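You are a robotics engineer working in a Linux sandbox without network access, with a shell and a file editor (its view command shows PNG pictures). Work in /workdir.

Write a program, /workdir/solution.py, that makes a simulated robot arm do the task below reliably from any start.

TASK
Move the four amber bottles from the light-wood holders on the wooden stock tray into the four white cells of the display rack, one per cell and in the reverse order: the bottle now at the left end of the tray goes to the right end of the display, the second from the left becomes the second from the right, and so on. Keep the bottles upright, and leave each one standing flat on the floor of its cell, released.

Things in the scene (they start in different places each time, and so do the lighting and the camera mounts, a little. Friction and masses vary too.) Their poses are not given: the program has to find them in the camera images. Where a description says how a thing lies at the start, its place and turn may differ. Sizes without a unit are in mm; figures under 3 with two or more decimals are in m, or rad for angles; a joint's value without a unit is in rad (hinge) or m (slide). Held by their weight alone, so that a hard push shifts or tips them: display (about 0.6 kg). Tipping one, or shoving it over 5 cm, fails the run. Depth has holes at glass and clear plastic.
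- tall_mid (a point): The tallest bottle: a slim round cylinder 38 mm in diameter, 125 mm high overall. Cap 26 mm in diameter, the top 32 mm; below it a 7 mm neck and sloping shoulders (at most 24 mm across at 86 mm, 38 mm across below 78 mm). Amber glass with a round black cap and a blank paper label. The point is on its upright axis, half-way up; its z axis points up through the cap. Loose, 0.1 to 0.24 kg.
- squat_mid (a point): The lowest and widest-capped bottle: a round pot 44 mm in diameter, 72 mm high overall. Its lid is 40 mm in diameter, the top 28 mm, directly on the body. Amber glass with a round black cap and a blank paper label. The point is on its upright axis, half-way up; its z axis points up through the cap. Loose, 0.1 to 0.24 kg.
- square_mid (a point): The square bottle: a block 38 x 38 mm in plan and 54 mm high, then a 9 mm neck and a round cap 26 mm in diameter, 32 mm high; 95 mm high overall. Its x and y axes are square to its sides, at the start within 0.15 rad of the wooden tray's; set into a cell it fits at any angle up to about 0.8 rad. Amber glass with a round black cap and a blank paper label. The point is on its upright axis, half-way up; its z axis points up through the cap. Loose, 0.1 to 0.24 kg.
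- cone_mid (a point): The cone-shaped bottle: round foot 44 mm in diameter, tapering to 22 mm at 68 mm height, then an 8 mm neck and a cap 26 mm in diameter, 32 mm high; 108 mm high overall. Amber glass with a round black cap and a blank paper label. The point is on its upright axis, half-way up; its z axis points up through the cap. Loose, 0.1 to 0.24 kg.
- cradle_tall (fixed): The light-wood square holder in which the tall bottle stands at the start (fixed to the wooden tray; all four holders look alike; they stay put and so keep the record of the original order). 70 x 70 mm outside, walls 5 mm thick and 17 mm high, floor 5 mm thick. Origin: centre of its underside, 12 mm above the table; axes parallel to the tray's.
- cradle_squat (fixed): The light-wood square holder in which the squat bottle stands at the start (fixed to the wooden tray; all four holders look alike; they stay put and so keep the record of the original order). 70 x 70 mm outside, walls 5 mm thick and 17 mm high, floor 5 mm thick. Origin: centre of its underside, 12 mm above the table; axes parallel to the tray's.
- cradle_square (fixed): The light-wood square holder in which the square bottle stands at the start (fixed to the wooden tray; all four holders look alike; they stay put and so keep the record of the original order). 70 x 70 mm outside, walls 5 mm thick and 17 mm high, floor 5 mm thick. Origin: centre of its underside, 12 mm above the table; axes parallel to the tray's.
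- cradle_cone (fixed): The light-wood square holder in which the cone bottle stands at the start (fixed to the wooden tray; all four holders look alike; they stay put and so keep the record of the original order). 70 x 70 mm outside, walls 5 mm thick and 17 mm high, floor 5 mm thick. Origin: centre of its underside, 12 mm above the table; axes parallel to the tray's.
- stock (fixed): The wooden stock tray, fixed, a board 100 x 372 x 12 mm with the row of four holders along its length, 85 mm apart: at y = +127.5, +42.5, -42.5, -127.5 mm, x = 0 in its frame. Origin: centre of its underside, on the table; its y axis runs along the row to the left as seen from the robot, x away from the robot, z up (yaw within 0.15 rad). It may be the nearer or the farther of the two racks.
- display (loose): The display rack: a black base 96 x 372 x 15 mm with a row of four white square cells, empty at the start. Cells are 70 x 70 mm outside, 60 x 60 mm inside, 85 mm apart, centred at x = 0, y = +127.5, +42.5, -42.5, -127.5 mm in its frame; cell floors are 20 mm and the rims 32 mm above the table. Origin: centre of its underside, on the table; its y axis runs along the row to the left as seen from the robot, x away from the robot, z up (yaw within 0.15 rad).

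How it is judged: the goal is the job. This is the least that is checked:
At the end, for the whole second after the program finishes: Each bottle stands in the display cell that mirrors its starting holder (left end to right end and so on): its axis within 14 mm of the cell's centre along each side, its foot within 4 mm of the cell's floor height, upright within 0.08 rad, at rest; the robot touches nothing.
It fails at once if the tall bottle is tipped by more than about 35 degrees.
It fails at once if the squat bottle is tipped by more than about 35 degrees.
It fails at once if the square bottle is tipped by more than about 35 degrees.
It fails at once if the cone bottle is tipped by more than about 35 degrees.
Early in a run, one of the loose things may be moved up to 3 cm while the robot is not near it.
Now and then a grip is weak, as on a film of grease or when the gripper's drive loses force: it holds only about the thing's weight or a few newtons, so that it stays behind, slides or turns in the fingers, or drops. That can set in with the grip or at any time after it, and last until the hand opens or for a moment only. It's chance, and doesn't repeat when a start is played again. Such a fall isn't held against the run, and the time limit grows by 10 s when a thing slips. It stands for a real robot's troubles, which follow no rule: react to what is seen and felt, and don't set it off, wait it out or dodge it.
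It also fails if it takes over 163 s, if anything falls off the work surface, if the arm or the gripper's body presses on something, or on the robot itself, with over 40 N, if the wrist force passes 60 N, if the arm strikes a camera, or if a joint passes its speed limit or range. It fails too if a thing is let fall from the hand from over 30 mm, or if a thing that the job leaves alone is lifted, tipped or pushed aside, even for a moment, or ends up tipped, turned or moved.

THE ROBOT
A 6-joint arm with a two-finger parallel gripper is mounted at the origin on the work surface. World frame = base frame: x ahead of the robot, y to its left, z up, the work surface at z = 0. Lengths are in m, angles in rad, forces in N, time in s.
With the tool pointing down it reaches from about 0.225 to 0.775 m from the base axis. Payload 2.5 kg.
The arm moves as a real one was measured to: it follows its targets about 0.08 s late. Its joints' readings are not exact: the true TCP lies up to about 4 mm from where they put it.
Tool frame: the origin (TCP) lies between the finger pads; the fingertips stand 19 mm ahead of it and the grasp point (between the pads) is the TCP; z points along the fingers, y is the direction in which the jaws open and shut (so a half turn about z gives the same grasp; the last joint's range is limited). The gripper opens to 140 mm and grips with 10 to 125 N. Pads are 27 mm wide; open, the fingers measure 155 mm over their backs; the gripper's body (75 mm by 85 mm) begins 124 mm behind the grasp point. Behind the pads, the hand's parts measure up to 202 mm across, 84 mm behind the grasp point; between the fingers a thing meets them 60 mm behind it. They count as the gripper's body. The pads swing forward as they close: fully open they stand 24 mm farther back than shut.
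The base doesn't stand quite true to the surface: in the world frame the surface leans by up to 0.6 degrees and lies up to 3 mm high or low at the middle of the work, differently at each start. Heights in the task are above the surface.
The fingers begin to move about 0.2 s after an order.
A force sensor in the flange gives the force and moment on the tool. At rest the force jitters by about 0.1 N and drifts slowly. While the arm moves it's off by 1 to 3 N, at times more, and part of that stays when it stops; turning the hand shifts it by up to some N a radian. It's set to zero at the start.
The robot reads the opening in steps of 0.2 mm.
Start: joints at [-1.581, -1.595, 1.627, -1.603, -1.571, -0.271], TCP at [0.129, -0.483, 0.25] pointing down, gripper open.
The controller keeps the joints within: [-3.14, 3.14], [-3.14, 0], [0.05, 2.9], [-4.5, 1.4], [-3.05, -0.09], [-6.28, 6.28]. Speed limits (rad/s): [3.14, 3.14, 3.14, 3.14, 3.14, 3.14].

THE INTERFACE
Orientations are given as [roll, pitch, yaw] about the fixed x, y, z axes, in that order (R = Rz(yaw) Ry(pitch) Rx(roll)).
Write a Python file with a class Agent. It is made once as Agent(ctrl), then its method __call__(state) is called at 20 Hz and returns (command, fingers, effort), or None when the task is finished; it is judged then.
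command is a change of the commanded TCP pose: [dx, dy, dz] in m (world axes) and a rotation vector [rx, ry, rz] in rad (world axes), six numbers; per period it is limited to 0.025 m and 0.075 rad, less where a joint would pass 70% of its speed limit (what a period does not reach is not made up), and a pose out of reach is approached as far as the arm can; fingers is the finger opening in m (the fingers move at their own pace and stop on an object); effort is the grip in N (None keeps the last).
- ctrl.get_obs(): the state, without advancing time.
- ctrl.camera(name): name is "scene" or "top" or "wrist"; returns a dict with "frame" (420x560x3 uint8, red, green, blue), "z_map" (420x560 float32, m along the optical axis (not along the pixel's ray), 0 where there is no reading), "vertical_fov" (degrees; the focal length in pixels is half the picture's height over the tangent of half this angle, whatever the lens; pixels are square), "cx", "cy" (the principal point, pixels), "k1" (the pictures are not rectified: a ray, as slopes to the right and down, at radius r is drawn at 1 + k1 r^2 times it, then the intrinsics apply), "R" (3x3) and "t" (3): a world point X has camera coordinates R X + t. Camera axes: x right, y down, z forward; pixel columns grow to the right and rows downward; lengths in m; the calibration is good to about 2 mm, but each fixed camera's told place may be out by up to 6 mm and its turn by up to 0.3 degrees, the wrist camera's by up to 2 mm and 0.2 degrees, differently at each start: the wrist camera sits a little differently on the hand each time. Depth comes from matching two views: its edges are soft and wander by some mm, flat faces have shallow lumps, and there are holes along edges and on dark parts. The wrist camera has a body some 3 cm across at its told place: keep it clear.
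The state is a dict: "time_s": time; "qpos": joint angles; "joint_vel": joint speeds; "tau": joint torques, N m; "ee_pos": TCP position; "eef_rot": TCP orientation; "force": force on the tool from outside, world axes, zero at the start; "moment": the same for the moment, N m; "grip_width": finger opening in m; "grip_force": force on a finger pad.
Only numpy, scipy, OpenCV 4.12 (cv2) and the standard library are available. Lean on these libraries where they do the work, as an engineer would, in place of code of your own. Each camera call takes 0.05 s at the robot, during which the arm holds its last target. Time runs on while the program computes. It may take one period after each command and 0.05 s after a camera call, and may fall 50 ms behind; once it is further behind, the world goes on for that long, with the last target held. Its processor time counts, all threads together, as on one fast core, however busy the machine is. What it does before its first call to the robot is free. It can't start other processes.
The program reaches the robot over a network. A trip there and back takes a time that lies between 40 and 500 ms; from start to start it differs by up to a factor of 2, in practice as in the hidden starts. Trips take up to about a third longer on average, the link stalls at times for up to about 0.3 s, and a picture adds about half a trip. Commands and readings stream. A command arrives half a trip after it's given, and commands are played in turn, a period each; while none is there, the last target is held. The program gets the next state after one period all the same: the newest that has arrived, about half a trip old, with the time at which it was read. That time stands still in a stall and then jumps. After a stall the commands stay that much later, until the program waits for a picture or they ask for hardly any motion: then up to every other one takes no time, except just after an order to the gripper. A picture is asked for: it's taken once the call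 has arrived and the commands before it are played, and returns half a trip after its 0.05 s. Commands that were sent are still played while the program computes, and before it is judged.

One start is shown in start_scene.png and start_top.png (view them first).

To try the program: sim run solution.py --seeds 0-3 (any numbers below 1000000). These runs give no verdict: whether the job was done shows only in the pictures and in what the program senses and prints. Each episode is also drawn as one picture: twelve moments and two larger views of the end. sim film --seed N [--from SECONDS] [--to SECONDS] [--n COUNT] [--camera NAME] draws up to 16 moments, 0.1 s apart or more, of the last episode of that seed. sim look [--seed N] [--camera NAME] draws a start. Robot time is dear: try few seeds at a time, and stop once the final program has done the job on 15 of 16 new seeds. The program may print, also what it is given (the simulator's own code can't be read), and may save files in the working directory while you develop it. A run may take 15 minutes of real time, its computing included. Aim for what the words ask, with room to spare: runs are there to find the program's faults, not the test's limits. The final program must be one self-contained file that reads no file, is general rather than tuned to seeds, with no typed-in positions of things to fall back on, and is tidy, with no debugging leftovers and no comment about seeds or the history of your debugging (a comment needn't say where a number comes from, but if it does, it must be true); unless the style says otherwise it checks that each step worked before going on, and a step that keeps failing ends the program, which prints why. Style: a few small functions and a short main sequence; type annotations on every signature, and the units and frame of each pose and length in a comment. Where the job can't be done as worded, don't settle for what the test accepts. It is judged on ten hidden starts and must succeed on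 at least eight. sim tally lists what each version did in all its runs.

View /workdir/start_scene.png

View /workdir/start_top.png

```bash
cd /workdir; ls -la; sim --help; sim run --help; sim look --help; sim film --help; nproc; python3 -V
```

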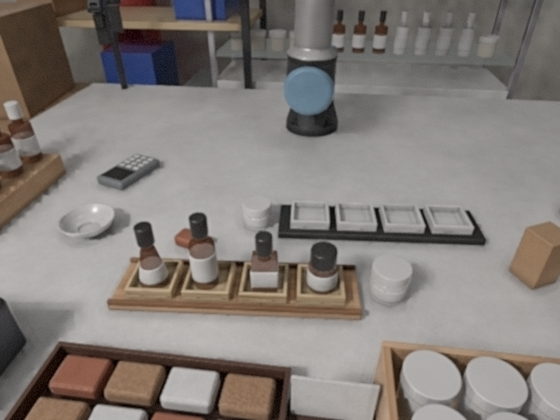

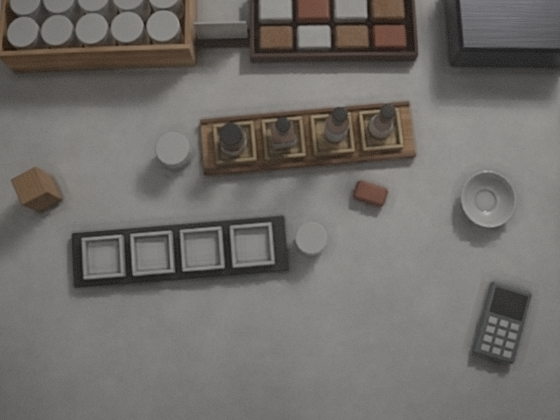

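```text
total 592
drwxr-xr-x  3 agent agent   4096 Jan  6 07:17 .
drwxr-xr-x 23 root  root    4096 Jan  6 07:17 ..
drwxr-xr-x  2 agent agent   4096 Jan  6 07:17 pics
-rw-r--r--  1 agent agent 294963 Jan  1  1970 start_scene.png
-rw-r--r--  1 agent agent 291106 Jan  1  1970 start_top.png
usage: sim [-h] {run,look,film,tally} ...

positional arguments:
  {run,look,film,tally}

options:
  -h, --help            show this help message and exit
usage: sim run [-h] [--seeds SEEDS] [--film] program

positional arguments:
  program

options:
  -h, --help     show this help message and exit
  --seeds SEEDS
  --film
usage: sim look [-h] [--seed SEED] [--camera CAMERA]

options:
  -h, --help       show this help message and exit
  --seed SEED
  --camera CAMERA
usage: sim film [-h] [--seed SEED] [--from START] [--to STOP] [--n N]
                [--camera CAMERA]

options:
  -h, --help       show this help message and exit
  --seed SEED
  --from START
  --to STOP
  --n N
  --camera CAMERA
4
Python 3.13.15
```

```bash
cd /workdir; for s in 1 2 3 4 5 6; do sim look --seed $s --camera top; sim look --seed $s --camera scene; done; sim look --seed 1 --camera wrist; ls pics; python3 -c "import cv2,scipy,numpy;print(cv2.__version__,scipy.__version__,numpy.__version__)"; pip list 2>/dev/null
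```

```text
picture: /workdir/pics/look_1.png
picture: /workdir/pics/look_2.png
picture: /workdir/pics/look_3.png
picture: /workdir/pics/look_4.png
picture: /workdir/pics/look_5.png
picture: /workdir/pics/look_6.png
picture: /workdir/pics/look_7.png
picture: /workdir/pics/look_8.png
picture: /workdir/pics/look_9.png
picture: /workdir/pics/look_10.png
picture: /workdir/pics/look_11.png
picture: /workdir/pics/look_12.png
picture: /workdir/pics/look_13.png
look_1.png
look_10.png
look_11.png
look_12.png
look_13.png
look_2.png
look_3.png
look_4.png
look_5.png
look_6.png
look_7.png
look_8.png
look_9.png
4.12.0 1.16.1 2.3.5
```

```bash
cd /workdir; mkdir -p dev; python3 -c "
import cv2,numpy as np
im=[cv2.imread(f'pics/look_{i}.png') for i in range(1,14)]
print([i.shape for i in im])
cv2.imwrite('dev/m1.png',np.vstack([np.hstack(im[0:6:2]),np.hstack(im[1:6:2])]))
cv2.imwrite('dev/m2.png',np.vstack([np.hstack(im[6:12:2]),np.hstack(im[7:12:2])]))
"
```

View /workdir/dev/m1.png

View /workdir/dev/m2.png

View /workdir/pics/look_13.png

```text
[(420, 560, 3), (420, 560, 3), (420, 560, 3), (420, 560, 3), (420, 560, 3), (420, 560, 3), (420, 560, 3), (420, 560, 3), (420, 560, 3), (420, 560, 3), (420, 560, 3), (420, 560, 3), (420, 560, 3)]
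```

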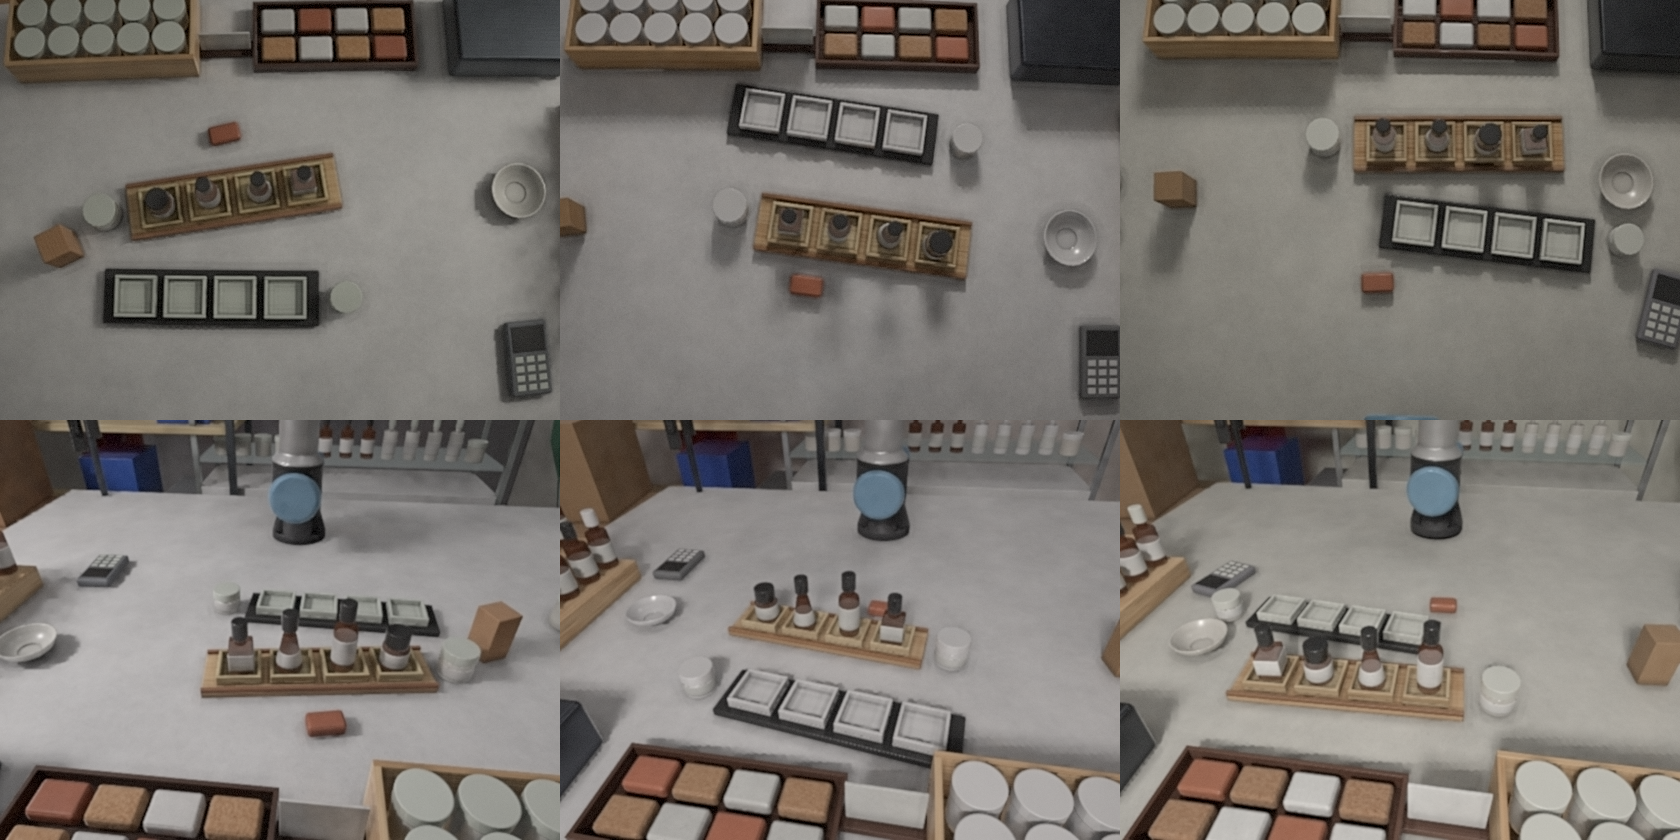

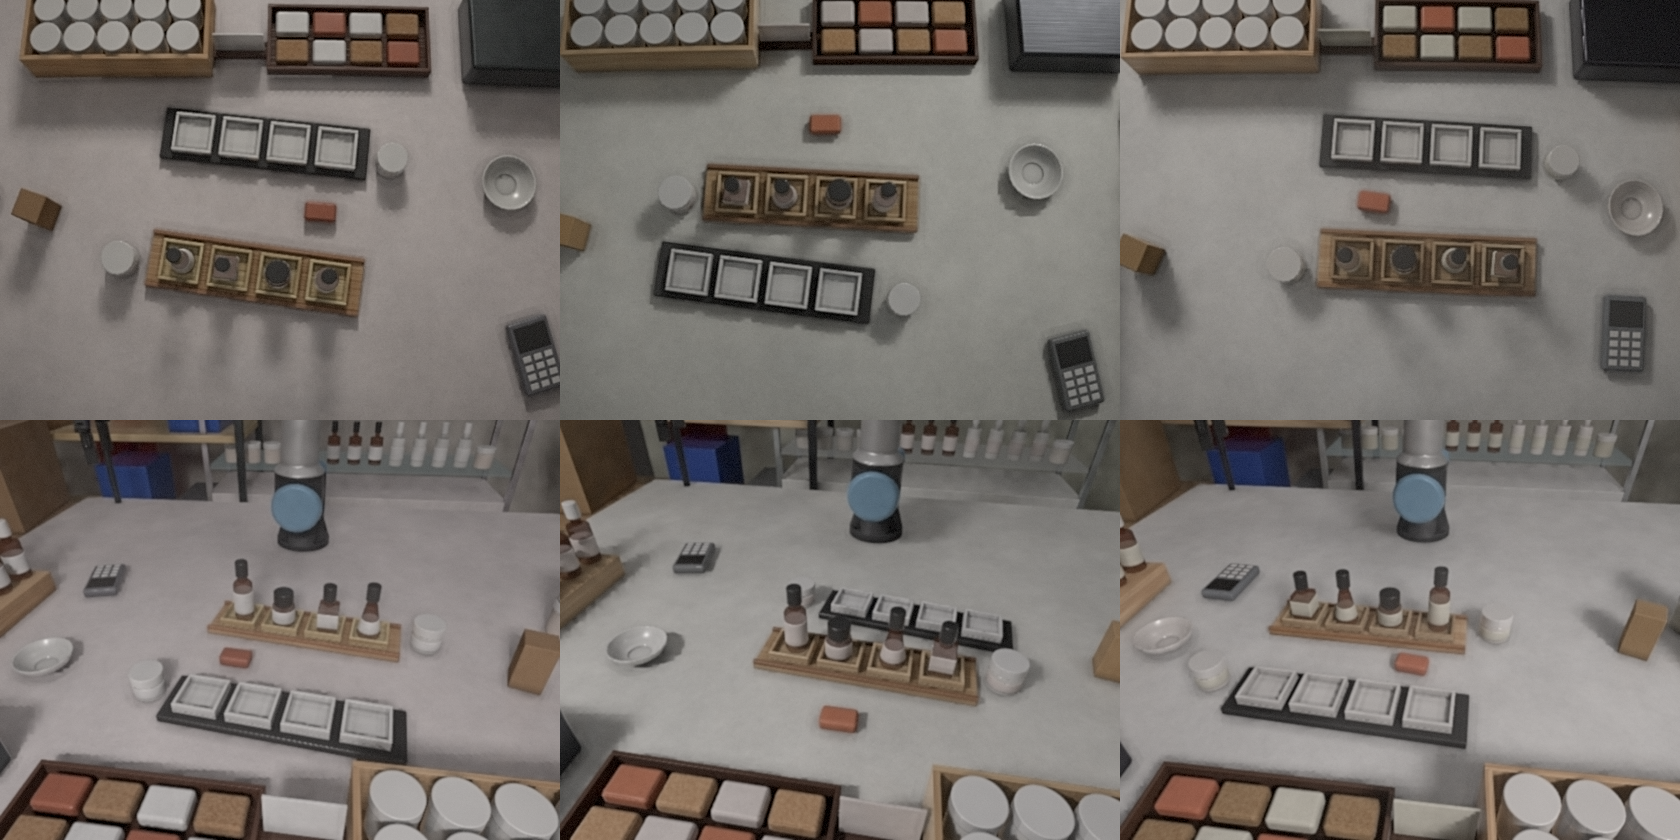

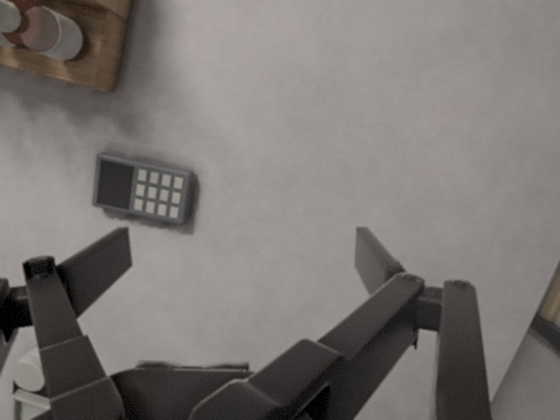

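```bash
cd /workdir; cat > dev/probe.py <<'E'
import numpy as np, pickle, time
from scipy.spatial.transform import Rotation as Ro
class Agent:
    def __init__(s,ctrl):
        s.c=ctrl; s.g=s.run(); s.rec=[]
    def __call__(s,st):
        s.st=st
        return next(s.g,None)
    def snap(s,n):
        d=s.c.camera(n); o=s.c.get_obs(); s.rec.append((n,d,o)); print(n,o['time_s'])
    def run(s):
        print(s.st)
        for n in ('top','scene','wrist'): s.snap(n)
        for n,d,o in s.rec: print(n,{k:v for k,v in d.items() if k not in('frame','z_map')})
        yield (np.zeros(6),0.14,None)
        pickle.dump(s.rec,open(f'/workdir/dev/p_{time.time():.0f}_{np.random.default_rng().integers(1000)}.pkl','wb'))
E
sim run dev/probe.py --seeds 1-3; ls dev
```

```text
seed 1: ran (1.94 s)
  peaks (forces smoothed over 0.04 s; joint_speed as a share of its limit): {'wrist_N': 0.04, 'joint_speed': 0.0}
  printed:
    {'time_s': 0.0, 'qpos': array([-1.5813  , -1.5945  ,  1.6272  , -1.6035  , -1.5708  , -0.271296]), 'joint_vel': array([-9.95801265e-05,  7.01384746e-04, -2.08922969e-03, -8.66358776e-05,
            2.28454098e-03,  1.72622427e-03]), 'tau': array([  0.25811619, -22.67799112, -23.67625024,  -2.69051765,
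             0.07737481,   0.04940682]), 'ee_pos': array([ 0.12893169, -0.48309939,  0.25019886]), 'eef_rot': array([ 3.14158813e+00, -2.55450898e-06, -1.31000400e+00]), 'force': array([0., 0., 0.]), 'moment': array([0.00776821, 0.00517851, 0.00292715]), 'grip_force': 0.0, 'grip_width': 0.14007}
    top 0.125
    scene 0.3167
    wrist 0.5
    top {'vertical_fov': 33.1811308587604, 'cx': 278.9144322820913, 'cy': 199.83064870676154, 'k1': -0.1812852847671989, 'R': array([[-1.98721832e-02, -9.99795359e-01, -3.78628853e-03],
           [-9.83651308e-01,  2.02289716e-02, -1.78943829e-01],
           [ 1.78983802e-01,  1.68383120e-04, -9.83852006e-01]]), 't': array([0.00858144, 0.56173467, 1.1394385 ])}
    scene {'vertical_fov': 54.82034742028898, 'cx': 281.87450286738346, 'cy': 206.8975110900363, 'k1': -0.0025944875773330784, 'R': array([[-0.09900289,  0.99505201,  0.0083622 ],
           [ 0.57476706,  0.06404242, -0.8158072 ],
           [-0.81230613, -0.07596095, -0.5782635 ]]), 't': array([ 0.04742917, -0.26494651,  1.15120125])}
    wrist {'vertical_fov': 63.456147304002194, 'cx': 280.8884271325423, 'cy': 201.36663720943642, 'k1': -0.06527376931596678, 'R': array([[-9.65928935e-01, -2.58807416e-01, -1.16766166e-04],
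           [-2.52711202e-01,  9.43078921e-01,  2.16192500e-01],
           [-5.58421026e-02,  2.08856100e-01, -9.76350751e-01]]), 't': array([-0.02468046,  0.45983199,  0.5679147 ])}
seed 2: ran (1.85 s)
  peaks (forces smoothed over 0.04 s; joint_speed as a share of its limit): {'wrist_N': 0.02, 'joint_speed': 0.0}
  printed:
    {'time_s': 0.0, 'qpos': array([-1.5813  , -1.5945  ,  1.6272  , -1.6035  , -1.5708  , -0.271296]), 'joint_vel': array([-0.00086576, -0.00100053,  0.00183979,  0.00027306,  0.00163078,
           -0.00219392]), 'tau': array([-1.04441125e-01, -2.23980129e+01, -2.37235611e+01, -2.71386445e+00,
            4.46518766e-03, -3.81782110e-02]), 'ee_pos': array([ 0.12893169, -0.48309939,  0.25019886]), 'eef_rot': array([ 3.14158813e+00, -2.55450898e-06, -1.31000400e+00]), 'force': array([0., 0., 0.]), 'moment': array([-0.00011925,  0.00112855,  0.00085103]), 'grip_force': 0.0, 'grip_width': 0.14007}
    top 0.125
    scene 0.275
    wrist 0.4333
    top {'vertical_fov': 33.1811308587604, 'cx': 278.9144322820913, 'cy': 199.83064870676154, 'k1': -0.1812852847671989, 'R': array([[ 0.01434379, -0.99968073,  0.02080146],
           [-0.98275678, -0.01793031, -0.18403158],
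           [ 0.1843458 , -0.01780306, -0.9827002 ]]), 't': array([-0.02565008,  0.56736564,  1.13920594])}
    scene {'vertical_fov': 54.82034742028898, 'cx': 281.87450286738346, 'cy': 206.8975110900363, 'k1': -0.0025944875773330784, 'R': array([[-0.17120275,  0.98516498, -0.01181469],
           [ 0.59602915,  0.09401504, -0.79743992],
           [-0.78449912, -0.1435658 , -0.60328268]]), 't': array([ 0.11465327, -0.28378303,  1.16669697])}
    wrist {'vertical_fov': 63.456147304002194, 'cx': 280.8884271325423, 'cy': 201.36663720943642, 'k1': -0.06527376931596678, 'R': array([[-9.65928912e-01, -2.58807503e-01, -1.16656210e-04],
           [-2.52711260e-01,  9.43078888e-01,  2.16192577e-01],
           [-5.58422450e-02,  2.08856141e-01, -9.76350734e-01]]), 't': array([-0.02468174,  0.45983513,  0.56791334])}
seed 3: ran (1.89 s)
  peaks (forces smoothed over 0.04 s; joint_speed as a share of its limit): {'wrist_N': 0.02, 'joint_speed': 0.0}
  printed:
    {'time_s': 0.0, 'qpos': array([-1.5813  , -1.5945  ,  1.6272  , -1.6035  , -1.570788, -0.271296]), 'joint_vel': array([-0.00130094,  0.00096463,  0.0001845 ,  0.00125261, -0.00039066,
           -0.00091125]), 'tau': array([-2.68422062e-01, -2.26463656e+01, -2.37260060e+01, -2.64713041e+00,
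            1.40020133e-02, -7.59290943e-03]), 'ee_pos': array([ 0.12893559, -0.48309944,  0.25019886]), 'eef_rot': array([-3.14158562e+00, -5.77027209e-06, -1.31000400e+00]), 'force': array([0., 0., 0.]), 'moment': array([-0.00611548,  0.00095785,  0.00466199]), 'grip_force': 0.0, 'grip_width': 0.14007}
    top 0.125
    scene 0.3
    wrist 0.4583
    top {'vertical_fov': 33.1811308587604, 'cx': 278.9144322820913, 'cy': 199.83064870676154, 'k1': -0.1812852847671989, 'R': array([[ 0.02323995, -0.99968655, -0.00931145],
           [-0.98644399, -0.0214167 , -0.16269475],
           [ 0.16244433,  0.01296624, -0.98663251]]), 't': array([-0.00378794,  0.5448682 ,  1.1486491 ])}
    scene {'vertical_fov': 54.82034742028898, 'cx': 281.87450286738346, 'cy': 206.8975110900363, 'k1': -0.0025944875773330784, 'R': array([[-0.14741944,  0.98906038, -0.00520401],
           [ 0.60728279,  0.08636002, -0.78977817],
           [-0.78068888, -0.11958896, -0.61337049]]), 't': array([ 0.09759581, -0.29239314,  1.16229612])}
    wrist {'vertical_fov': 63.456147304002194, 'cx': 280.8884271325423, 'cy': 201.36663720943642, 'k1': -0.06527376931596678, 'R': array([[-9.65928981e-01, -2.58807244e-01, -1.16740739e-04],
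           [-2.52711030e-01,  9.43078973e-01,  2.16192473e-01],
           [-5.58420823e-02,  2.08856077e-01, -9.76350757e-01]]), 't': array([-0.02468075,  0.45983274,  0.56791573])}
seed 1 drawn, picture: /workdir/pics/film_3_1.png
seed 2 drawn, picture: /workdir/pics/film_3_2.png
seed 3 drawn, picture: /workdir/pics/film_3_3.png
3 run
m1.png
m2.png
p_1799219929_559.pkl
p_1799219929_693.pkl
p_1799219929_737.pkl
probe.py
```

```bash
cd /workdir; cat > dev/v.py <<'E'
import pickle,glob,cv2,numpy as np
from scipy.spatial.transform import Rotation as Ro
def cloud(d):
    h,w=d['z_map'].shape; f=h/2/np.tan(np.radians(d['vertical_fov'])/2)
    K=np.array([[f,0,d['cx']],[0,f,d['cy']],[0,0,1]])
    uv=np.stack(np.meshgrid(np.arange(w),np.arange(h)),-1).reshape(-1,1,2).astype(np.float64)
    r=cv2.undistortPoints(uv,K,np.array([d['k1'],0,0,0])).reshape(h,w,2)
    P=np.dstack([r,np.ones((h,w))])*d['z_map'][...,None]
    return (P-d['t'])@d['R']
def hv(d,lo=-.01,hi=.16):
    X=cloud(d); z=np.clip((X[...,2]-lo)/(hi-lo),0,1)
    c=cv2.applyColorMap((z*255).astype(np.uint8),cv2.COLORMAP_TURBO); c[d['z_map']==0]=255
    return c
if __name__=='__main__':
    rows=[]
    for f in sorted(glob.glob('dev/p_*.pkl')):
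        rec=pickle.load(open(f,'rb'))
        rows.append(np.hstack([hv(d) for n,d,o in rec]))
        for n,d,o in rec:
            C=-d['R'].T@d['t']; print(n,C)
            if n=='wrist':
                Rt=Ro.from_euler('xyz',o['eef_rot']).as_matrix(); print(Rt.T@(C-o['ee_pos']), (d['R']@Rt).round(3))
    cv2.imwrite('dev/d.png',np.vstack(rows))
E
python3 dev/v.py
```

View /workdir/dev/d.png

```text
top [0.34794252 0.0048125  1.22444466]
scene [1.10404465 0.08122527 0.47890275]
wrist [ 0.12407827 -0.55866081  0.45506679]
[ 0.07175547  0.02417346 -0.20486763] [[ 0.001  1.     0.   ]
 [-0.976  0.001 -0.216]
 [-0.216  0.     0.976]]
top [ 0.35097846 -0.00701113  1.22190648]
scene [1.09934449 0.06772071 0.4825003 ]
wrist [ 0.12407855 -0.5586588   0.45506969]
[ 0.07175359  0.02417267 -0.20487054] [[ 0.001  1.     0.   ]
 [-0.976  0.001 -0.216]
 [-0.216  0.     0.976]]
top [ 0.34878054 -0.00297549  1.2215903 ]
scene [1.09210598 0.05721967 0.44915579]
wrist [ 0.12407868 -0.5586578   0.45506883]
[ 0.07175266  0.02417229 -0.20486968] [[ 0.001  1.     0.   ]
 [-0.976  0.001 -0.216]
 [-0.216  0.     0.976]]
```

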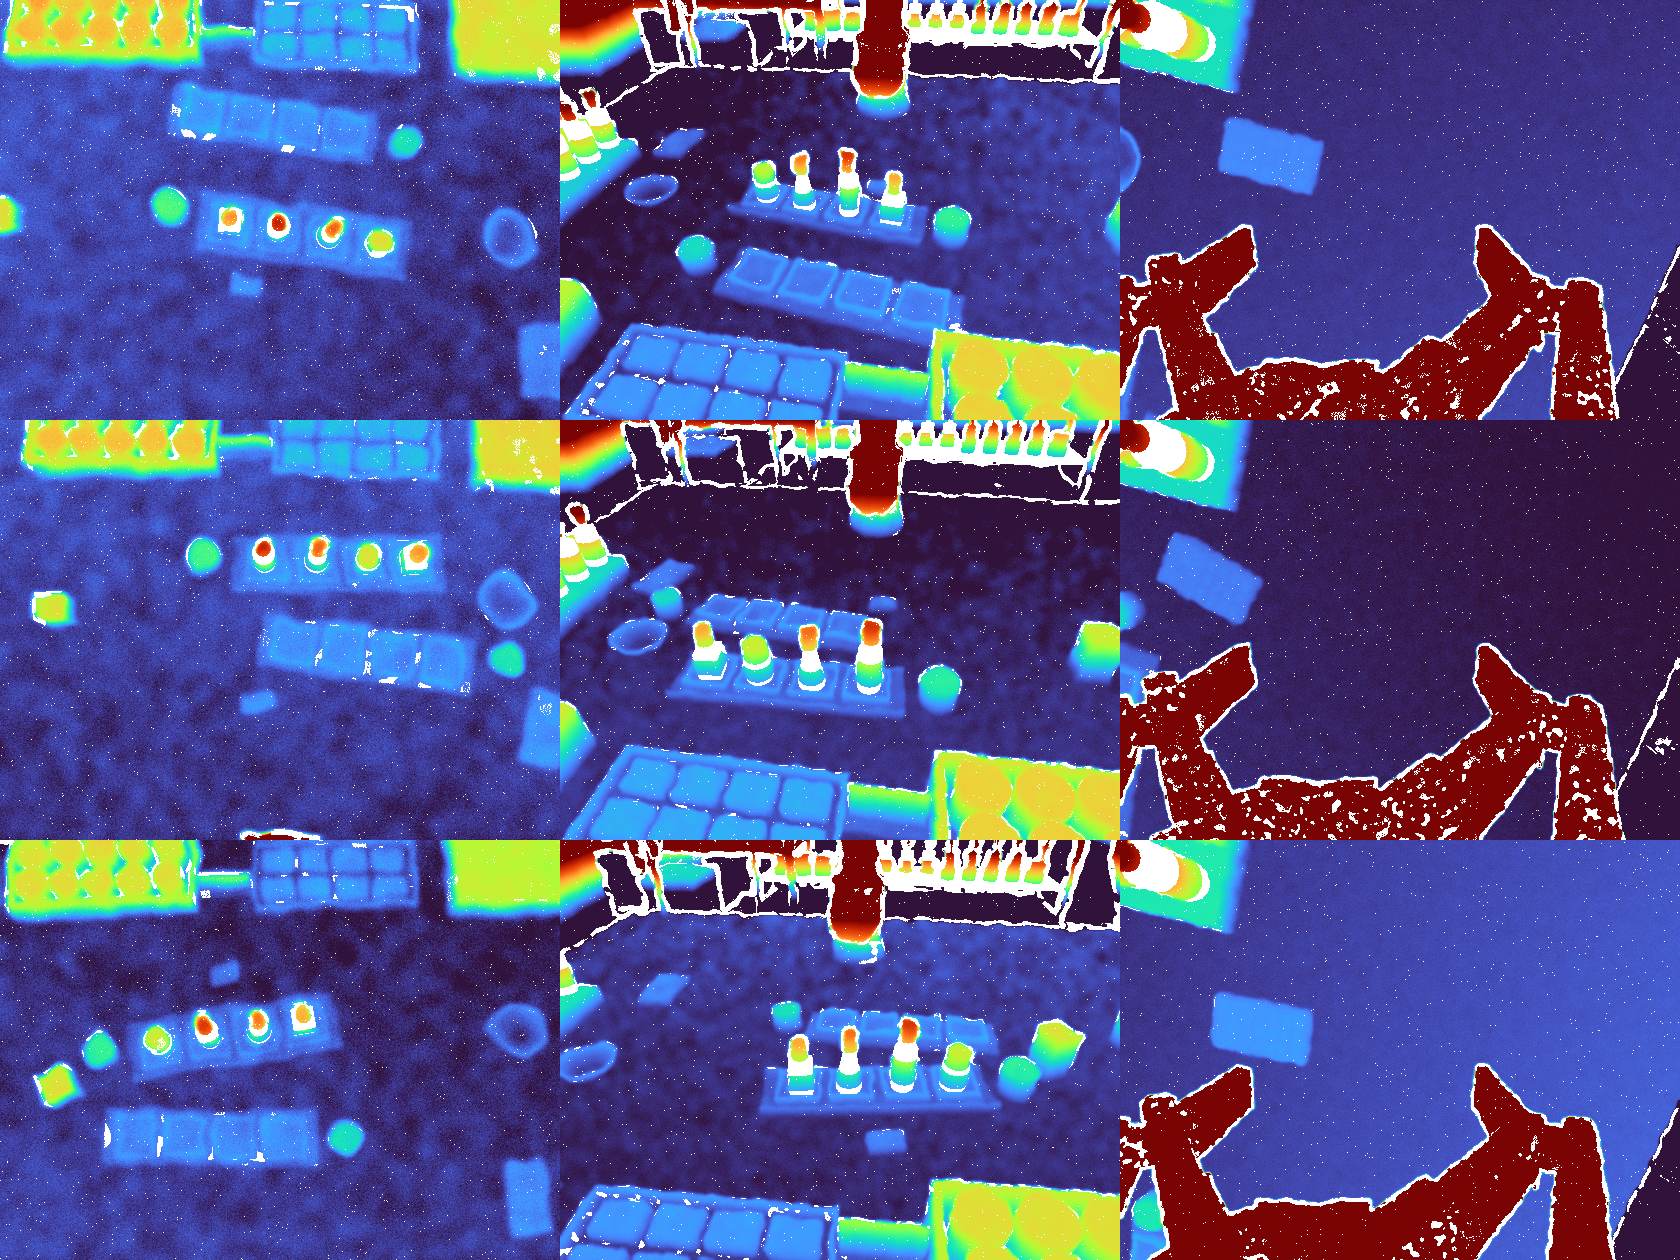

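```bash
cd /workdir; cat > dev/perc.py <<'E'
import itertools
from dataclasses import dataclass
import cv2, numpy as np
from scipy.spatial.transform import Rotation
PITCH=0.085
CELL_Y=PITCH*np.array([1.5,.5,-.5,-1.5])
@dataclass
class View:
    gray: np.ndarray
    xyh: np.ndarray
    plane: np.ndarray
    shot: dict
    K: np.ndarray
def make_view(shot):
    depth=shot['z_map']; rows,cols=depth.shape
    f=rows/2/np.tan(np.radians(shot['vertical_fov'])/2)
    K=np.array([[f,0,shot['cx']],[0,f,shot['cy']],[0,0,1]])
    uv=np.mgrid[:cols,:rows].T.reshape(-1,1,2).astype(np.float32)
    rays=cv2.undistortPoints(uv,K,np.array([shot['k1'],0,0,0])).reshape(rows,cols,2)
    pts=(np.dstack([rays,np.ones_like(depth)])*np.where(depth>0,depth,np.nan)[...,None]-shot['t'])@shot['R']
    s=pts[::4,::4].reshape(-1,3); s=s[np.abs(s[:,2])<0.03]
    A=np.c_[s[:,:2],np.ones(len(s))]
    plane=np.array([0,0,np.percentile(s[:,2],30)])
    for tol in (.008,.006,.004,.003):
        m=np.abs(A@plane-s[:,2])<tol
        plane=np.linalg.lstsq(A[m],s[m,2],rcond=None)[0]
    pts[...,2]-=pts[...,:2]@plane[:2]+plane[2]
    gray=shot['frame'].max(2).astype(np.float32)
    gray/=np.median(gray[np.abs(pts[...,2])<.003])
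    return View(gray,pts,plane,shot,K)
def to_pixels(v,xy,h):
    p=np.concatenate([xy,(xy@v.plane[:2]+v.plane[2]+h)[...,None]],-1)@v.shot['R'].T+v.shot['t']
    r=p[...,:2]/p[...,2:]
    r=r*(1+v.shot['k1']*(r**2).sum(-1,keepdims=True))
    return (r*v.K[0,0]+v.K[:2,2]).astype(np.float32)
def find_display(v,centre,span,step):
    half=np.array([.085,.205])
    def grid(h):
        n=np.round(h/step).astype(int); return np.moveaxis(np.mgrid[-n[0]:n[0]+1,-n[1]:n[1]+1],0,-1)*step
    dark=np.clip((0.55-v.gray)/0.15,-1,1)
    hidden=cv2.dilate((v.xyh[...,2]>.045).astype(np.uint8),np.ones((7,7)))>0
    dark[hidden]=0
    ortho=cv2.remap(dark,to_pixels(v,centre+grid(half+span),.0235),None,cv2.INTER_LINEAR)
    g=grid(half); best=(-np.inf,)
    for yaw in np.arange(-.3,.301,step*5):
        c,s=np.cos(yaw),np.sin(yaw)
        x=np.abs(c*g[...,0]+s*g[...,1]); y=np.abs(-s*g[...,0]+c*g[...,1])
        cell=np.maximum(x,np.abs(np.abs(y-PITCH)-PITCH/2))-.035
        base=np.maximum(x-.048,y-.186)
        T=(np.clip(np.minimum(cell,-base)/step,-1,1)*(cell>-.005)*(base<.004)).astype(np.float32)
        sc=cv2.matchTemplate(ortho,T,cv2.TM_CCORR)/np.abs(T).sum()
        _,m,_,(j,i)=cv2.minMaxLoc(sc)
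        if m>best[0]: best=(m,*(centre+(np.array([i,j])-(np.array(sc.shape)-1)/2)*step),yaw)
    return np.array(best[1:]),best[0],ortho
def find_caps(v):
    h=v.xyh[...,2]
    m=((h>.06)&(h<.16)&(v.gray<.6)).astype(np.uint8)
    m=cv2.morphologyEx(m,cv2.MORPH_CLOSE,np.ones((3,3)))
    n,lab=cv2.connectedComponents(m); out=[]
    for k in range(1,n):
        p=v.xyh[lab==k]; p=p[np.isfinite(p[:,2])]
        if len(p)<40: continue
        top=np.percentile(p[:,2],85); p=p[p[:,2]>top-.006]
        c,r=cv2.minEnclosingCircle(p[:,:2].astype(np.float32)*1000)
        out.append((*p[:,:2].mean(0),np.median(p[:,2]),2*r/1000,*(np.array(c)/1000),len(p)))
    return np.array(out)
if __name__=='__main__':
    import pickle,glob,time
    np.set_printoptions(precision=4,suppress=True,linewidth=150); o=[]
    for f in sorted(glob.glob('dev/p_*.pkl')):
        rec=pickle.load(open(f,'rb')); t=time.time()
        v=make_view(rec[0][1]); t1=time.time()
        d=find_display(v,np.array([.5,0]),np.array([.3,.35]),.002); t2=time.time()
        print(v.plane,d[:2],t1-t,t2-t1); print(find_caps(v)); o.append(d[2])
    cv2.imwrite('dev/d.png',np.hstack(o)*127+127)
E
python3 dev/perc.py
```

```text
[ 0.0053  0.0078 -0.0018] (array([ 0.714, -0.004, -0.14 ]), 0.5832276940345764) 0.08912062644958496 0.35335469245910645
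[[   0.8947    0.4075    0.0921    0.0414    0.9024    0.4138   65.    ]
 [   0.8961    0.3443    0.0905    0.0433    0.9023    0.3512   76.    ]
 [   0.9001    0.2802    0.0767    0.0374    0.9019    0.276    30.    ]
 [   0.8972    0.219     0.0873    0.0318    0.9008    0.2207   37.    ]
 [   0.8981    0.1572    0.0835    0.0222    0.8996    0.1565   24.    ]
 [   0.874    -0.4225    0.0897    0.2302    0.8795   -0.4294 5539.    ]
 [   0.888     0.4588    0.0769    0.0363    0.8902    0.4565   19.    ]
 [   0.8364    0.3755    0.0861    0.0995    0.8381    0.3797  170.    ]
 [   0.8334    0.2876    0.0893    0.0439    0.8394    0.2884   76.    ]
 [   0.8291    0.1718    0.0907    0.0351    0.8354    0.1709   44.    ]
 [   0.83      0.2357    0.0887    0.0318    0.8352    0.2337   45.    ]
 [   0.5266    0.0614    0.1099    0.0218    0.5268    0.0627  106.    ]
 [   0.5143   -0.0134    0.1403    0.0206    0.5142   -0.0132   99.    ]
 [   0.5104   -0.1015    0.1214    0.021     0.5119   -0.1014   92.    ]
 [   0.507     0.4422    0.0772    0.0197    0.5075    0.4424   23.    ]
 [   0.4962   -0.1821    0.091     0.0317    0.4953   -0.1824  215.    ]]
[ 0.0102 -0.0008 -0.0043] (array([ 0.494, -0.146, -0.1  ]), 0.7050141096115112) 0.061437368392944336 0.3312985897064209
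[[   0.8732    0.453     0.0813    0.014     0.8738    0.453    15.    ]
 [   0.8864    0.4006    0.0679    0.0234    0.8869    0.3979   39.    ]
 [   0.8843    0.3471    0.0858    0.0134    0.8832    0.3474   26.    ]
 [   0.8822    0.2355    0.0933    0.0134    0.8838    0.2363   16.    ]
 [   0.884     0.1629    0.0885    0.0165    0.8839    0.1636   26.    ]
 [   0.8528   -0.41      0.0891    0.1729    0.8551   -0.41   3738.    ]
 [   0.8294    0.4052    0.0868    0.0665    0.833     0.4203   82.    ]
 [   0.8293    0.3176    0.0865    0.1       0.834     0.3152  153.    ]
 [   0.8279    0.1491    0.0909    0.0152    0.8299    0.1494   18.    ]
 [   0.6516   -0.053     0.1196    0.0254    0.6512   -0.0534   95.    ]
 [   0.645     0.0355    0.1387    0.0188    0.6461    0.0365   77.    ]
 [   0.6478   -0.1371    0.0863    0.0343    0.6488   -0.1366  232.    ]
 [   0.6503   -0.2187    0.1076    0.0235    0.6506   -0.2192  132.    ]]
[-0.01    0.0044  0.0021] (array([ 0.402,  0.118, -0.03 ]), 0.7888658046722412) 0.060793399810791016 0.3349332809448242
[[   0.8558    0.3677    0.0881    0.2669    0.8731    0.3461  669.    ]
 [   0.8796    0.246     0.0909    0.0214    0.8828    0.2465   30.    ]
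 [   0.8575   -0.4116    0.0907    0.227     0.86     -0.4231 5148.    ]
 [   0.8197    0.1807    0.0865    0.0319    0.8222    0.1797   48.    ]
 [   0.8053    0.4314    0.0799    0.0722    0.8073    0.4343  112.    ]
 [   0.592    -0.0406    0.108     0.0269    0.5931   -0.0413  141.    ]
 [   0.5839    0.0305    0.1209    0.0222    0.5842    0.0325   92.    ]
 [   0.5721    0.1157    0.1361    0.0224    0.5735    0.1145  108.    ]
 [   0.5643    0.2014    0.0875    0.0318    0.5631    0.2004  208.    ]
 [   0.466     0.368     0.0771    0.0365    0.4684    0.3645   30.    ]]
[ WARN:0@1.686] global loadsave.cpp:1063 imwrite_ Unsupported depth image for selected encoder is fallbacked to CV_8U.
```

```bash
cd /workdir; cat > dev/v1.py <<'E'
import sys; sys.path.insert(0,'/workdir/dev')
exec(open('/workdir/dev/perc.py').read().split("if __name__")[0])
import pickle,time
np.set_printoptions(precision=4,suppress=True,linewidth=150)
H=np.array([.072,.095,.108,.125])
class Agent:
    def __init__(s,ctrl):
        s.c=ctrl; s.g=s.run(); s.rec=[]; s.log=[]; s.f=.14; s.e=30; s.tag=''; s.cmd=None
    def __call__(s,st):
        s.st=st
        if s.cmd is None: s.cmd=np.r_[st['ee_pos'],st['eef_rot'][2]]
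        d=next(s.g,None)
        s.log.append((s.tag,s.cmd.copy(),st))
        if d is None:
            pickle.dump((s.rec,s.log),open(f'/workdir/dev/r_{time.time():.0f}_{np.random.default_rng().integers(1000)}.pkl','wb')); return None
        s.cmd+=d
        return np.r_[d[:3],0,0,d[3]],s.f,s.e
    def snap(s,n,tag=''):
        d=s.c.camera(n); s.rec.append((n+' '+tag,d,s.c.get_obs())); return make_view(d)
    def wait(s,t):
        for _ in range(int(t*20)): yield np.zeros(4)
    def move(s,p,v=.25,w=.35):
        d=np.array(p)-s.cmd; L=np.linalg.norm(d[:3])
        n=int(20*max(1.5*L/v,np.sqrt(6*L/.8),1.5*abs(d[3])/.8))+1
        u=np.linspace(0,1,n+1)
        for k in np.diff(u*u*(3-2*u)): yield d*k
        yield from s.wait(w)
    def run(s):
        top=s.snap('top'); s.snap('scene')
        disp=find_display(top,np.array([.5,0]),np.array([.3,.35]),.002)[0]
        caps=find_caps(top); caps=caps[(caps[:,3]<.05)&(caps[:,6]>40)]; caps=caps[np.argsort(caps[:,1])]
        row=min((np.array(c) for c in itertools.combinations(caps,4)),key=lambda c:np.abs(np.diff(c[:,:2],axis=0)-[0,PITCH]).sum()+np.abs(np.sort(c[:,2])-H-.017).sum())
        print(disp,row); ty=-np.polyfit(row[:,1],row[:,0],1)[0]-np.pi/2
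        yield from s.move([*disp[:2]+[0,.05],.25,disp[2]-np.pi/2])
        v=s.snap('wrist','survey'); disp,sc,_=find_display(v,disp[:2],np.array([.045,.045]),.001); print('disp',disp,sc,v.plane)
        for b,cy in list(zip(row,CELL_Y))[:4]:
            s.tag='hover'; s.f=.075
            yield from s.move([*b[:2]+[.024,.072],.19,ty])
            v=s.snap('wrist','over'); c=find_caps(v); c=c[np.argmin(np.linalg.norm(c[:,:2]-b[:2],axis=1))]; print('over',c,v.plane)
            yield from s.move([*c[:2],.19,ty])
            v=s.snap('wrist','hover'); c2=find_caps(v); c2=c2[np.argmin(np.linalg.norm(c2[:,:2]-b[:2],axis=1))]; print('hover',c2,v.plane)
            h=H[np.argmin(np.abs(H+.017-c[2]))]; z0=v.plane@[*c[:2],1]; g=h-(.006 if h<.08 else .011)
            s.tag='down'; yield from s.move([*c[:2],z0+.017+g,ty],.15)
            s.snap('wrist','pre')
            s.tag='close'; s.f=0; yield from s.wait(1.5)
            s.snap('wrist','closed')
            s.tag='lift'; yield from s.move([*c[:2],z0+.16+g,ty],.15)
            s.snap('wrist','held'); print(s.st['grip_width'],s.st['grip_force'],s.st['force'])
            cell=lambda: disp[:2]+cy*np.array([-np.sin(disp[2]),np.cos(disp[2])])
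            s.tag='carry'; yield from s.move([*cell(),z0+.16+g,disp[2]-np.pi/2],.2,0)
            yield from s.move([*cell(),z0+.052+g,disp[2]-np.pi/2],.2)
            v=s.snap('wrist','cell'); old=cell(); d2,sc,_=find_display(v,disp[:2],np.array([.036,.036]),.001); d1=disp; disp=d2; print('disp',disp,sc,cell()-old,v.plane); disp=d1
            z0=v.plane@[*cell(),1]
            s.tag='lower'; yield from s.move([*cell(),z0+.026+g,disp[2]-np.pi/2],.1)
            s.tag='touch'; f0=s.st['force'][2]
            for k in range(60):
                if s.st['force'][2]-f0>4: break
                yield np.array([0,0,-.00025,0])
            yield from s.wait(.5); print('touch',s.st['ee_pos'][2]-z0-g,s.st['force'][2]-f0)
            s.tag='open'; s.f=.075; yield from s.wait(1.2)
            s.tag='up'; yield from s.move([*cell(),.19,disp[2]-np.pi/2],.15)
            v=s.snap('wrist','placed'); c=find_caps(v); c=c[np.argmin(np.linalg.norm(c[:,:2]-cell(),axis=1))]; print('placed',c,c[:2]-cell())
E
sim run dev/v1.py --seeds 1
```

```text
seed 1: ran (79.55 s, 2.34 s of it while the program computed)
  peaks (forces smoothed over 0.04 s; joint_speed as a share of its limit): {'wrist_N': 21.54, 'joint_speed': 0.29}
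  printed:
    [ 0.402  0.118 -0.03 ] [[  0.592   -0.0406   0.108    0.0269   0.5931  -0.0413 141.    ]
     [  0.5839   0.0305   0.1209   0.0222   0.5842   0.0325  92.    ]
     [  0.5721   0.1157   0.1361   0.0224   0.5735   0.1145 108.    ]
     [  0.5643   0.2014   0.0875   0.0318   0.5631   0.2004 208.    ]]
    disp [ 0.404  0.106 -0.025] 0.5518874526023865 [-0.0097 -0.0073  0.0051]
    over [  0.5983  -0.0538   0.1116   0.0252   0.5984  -0.0541 722.    ] [-0.011  -0.0062  0.0058]
    hover [  0.5977  -0.0554   0.1117   0.0256   0.5981  -0.0535 540.    ] [-0.0119 -0.0056  0.0058]
    0.0 0.0 [-0.3701 -0.278  -0.1226]
    disp [ 0.405  0.106 -0.03 ] 0.34579557180404663 [ 0.0016 -0.    ] [-0.0086 -0.0075  0.0053]
    touch 0.011001743805292633 0.4301283023292982
    placed [   0.5626    0.1889    0.0887    0.0409    0.5655    0.1898 1231.    ] [ 0.1555 -0.0446]
    over [  0.5874   0.0214   0.1245   0.0243   0.587    0.0216 701.    ] [-0.0103 -0.0068  0.0058]
    hover [  0.5868   0.02     0.1246   0.0247   0.5877   0.0208 582.    ] [-0.0112 -0.0062  0.0057]
    0.02415 32.77265130949672 [-0.1492 -0.4732 -2.3674]
    disp [ 0.404  0.107 -0.025] 0.35150858759880066 [0.    0.001] [-0.01   -0.0072  0.0051]
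    touch 0.019708304752113506 19.546752730366403
    placed [  0.4063   0.1472   0.1276   0.0251   0.4072   0.1482 593.    ] [ 0.0012 -0.0013]
    over [  0.5767   0.108    0.1415   0.0254   0.5769   0.1075 881.    ] [-0.0092 -0.0072  0.0058]
    hover [  0.5761   0.1057   0.1415   0.0256   0.577    0.1068 677.    ] [-0.0102 -0.0067  0.0056]
    0.02415 29.374807308486197 [-0.1799  0.2314 -1.3973]
    disp [ 0.404  0.107 -0.025] 0.37646713852882385 [0.    0.001] [-0.0113 -0.0064  0.005 ]
    touch 0.019898827608105255 13.048837748843308
    placed [  0.4031   0.0614   0.1446   0.0255   0.4041   0.0622 697.    ] [ 0.0002 -0.0021]
    over [   0.5662    0.1896    0.0887    0.0387    0.5657    0.1897 1377.    ] [-0.0083 -0.0073  0.0059]
    hover [   0.5646    0.1881    0.0888    0.0394    0.5647    0.1901 1185.    ] [-0.0093 -0.0072  0.0057]
    0.03818 29.575804845590028 [-0.0257 -0.2681 -1.9032]
    disp [ 0.403  0.107 -0.025] 0.24244539439678192 [-0.001  0.001] [-0.0125 -0.0052  0.005 ]
    touch 0.019841194417579866 22.92573669238208
    placed [   0.4019   -0.023     0.0917    0.0384    0.4022   -0.0219 1193.    ] [ 0.0011 -0.0016]
seed 1 drawn, picture: /workdir/pics/film_4_1.png
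1 run
```

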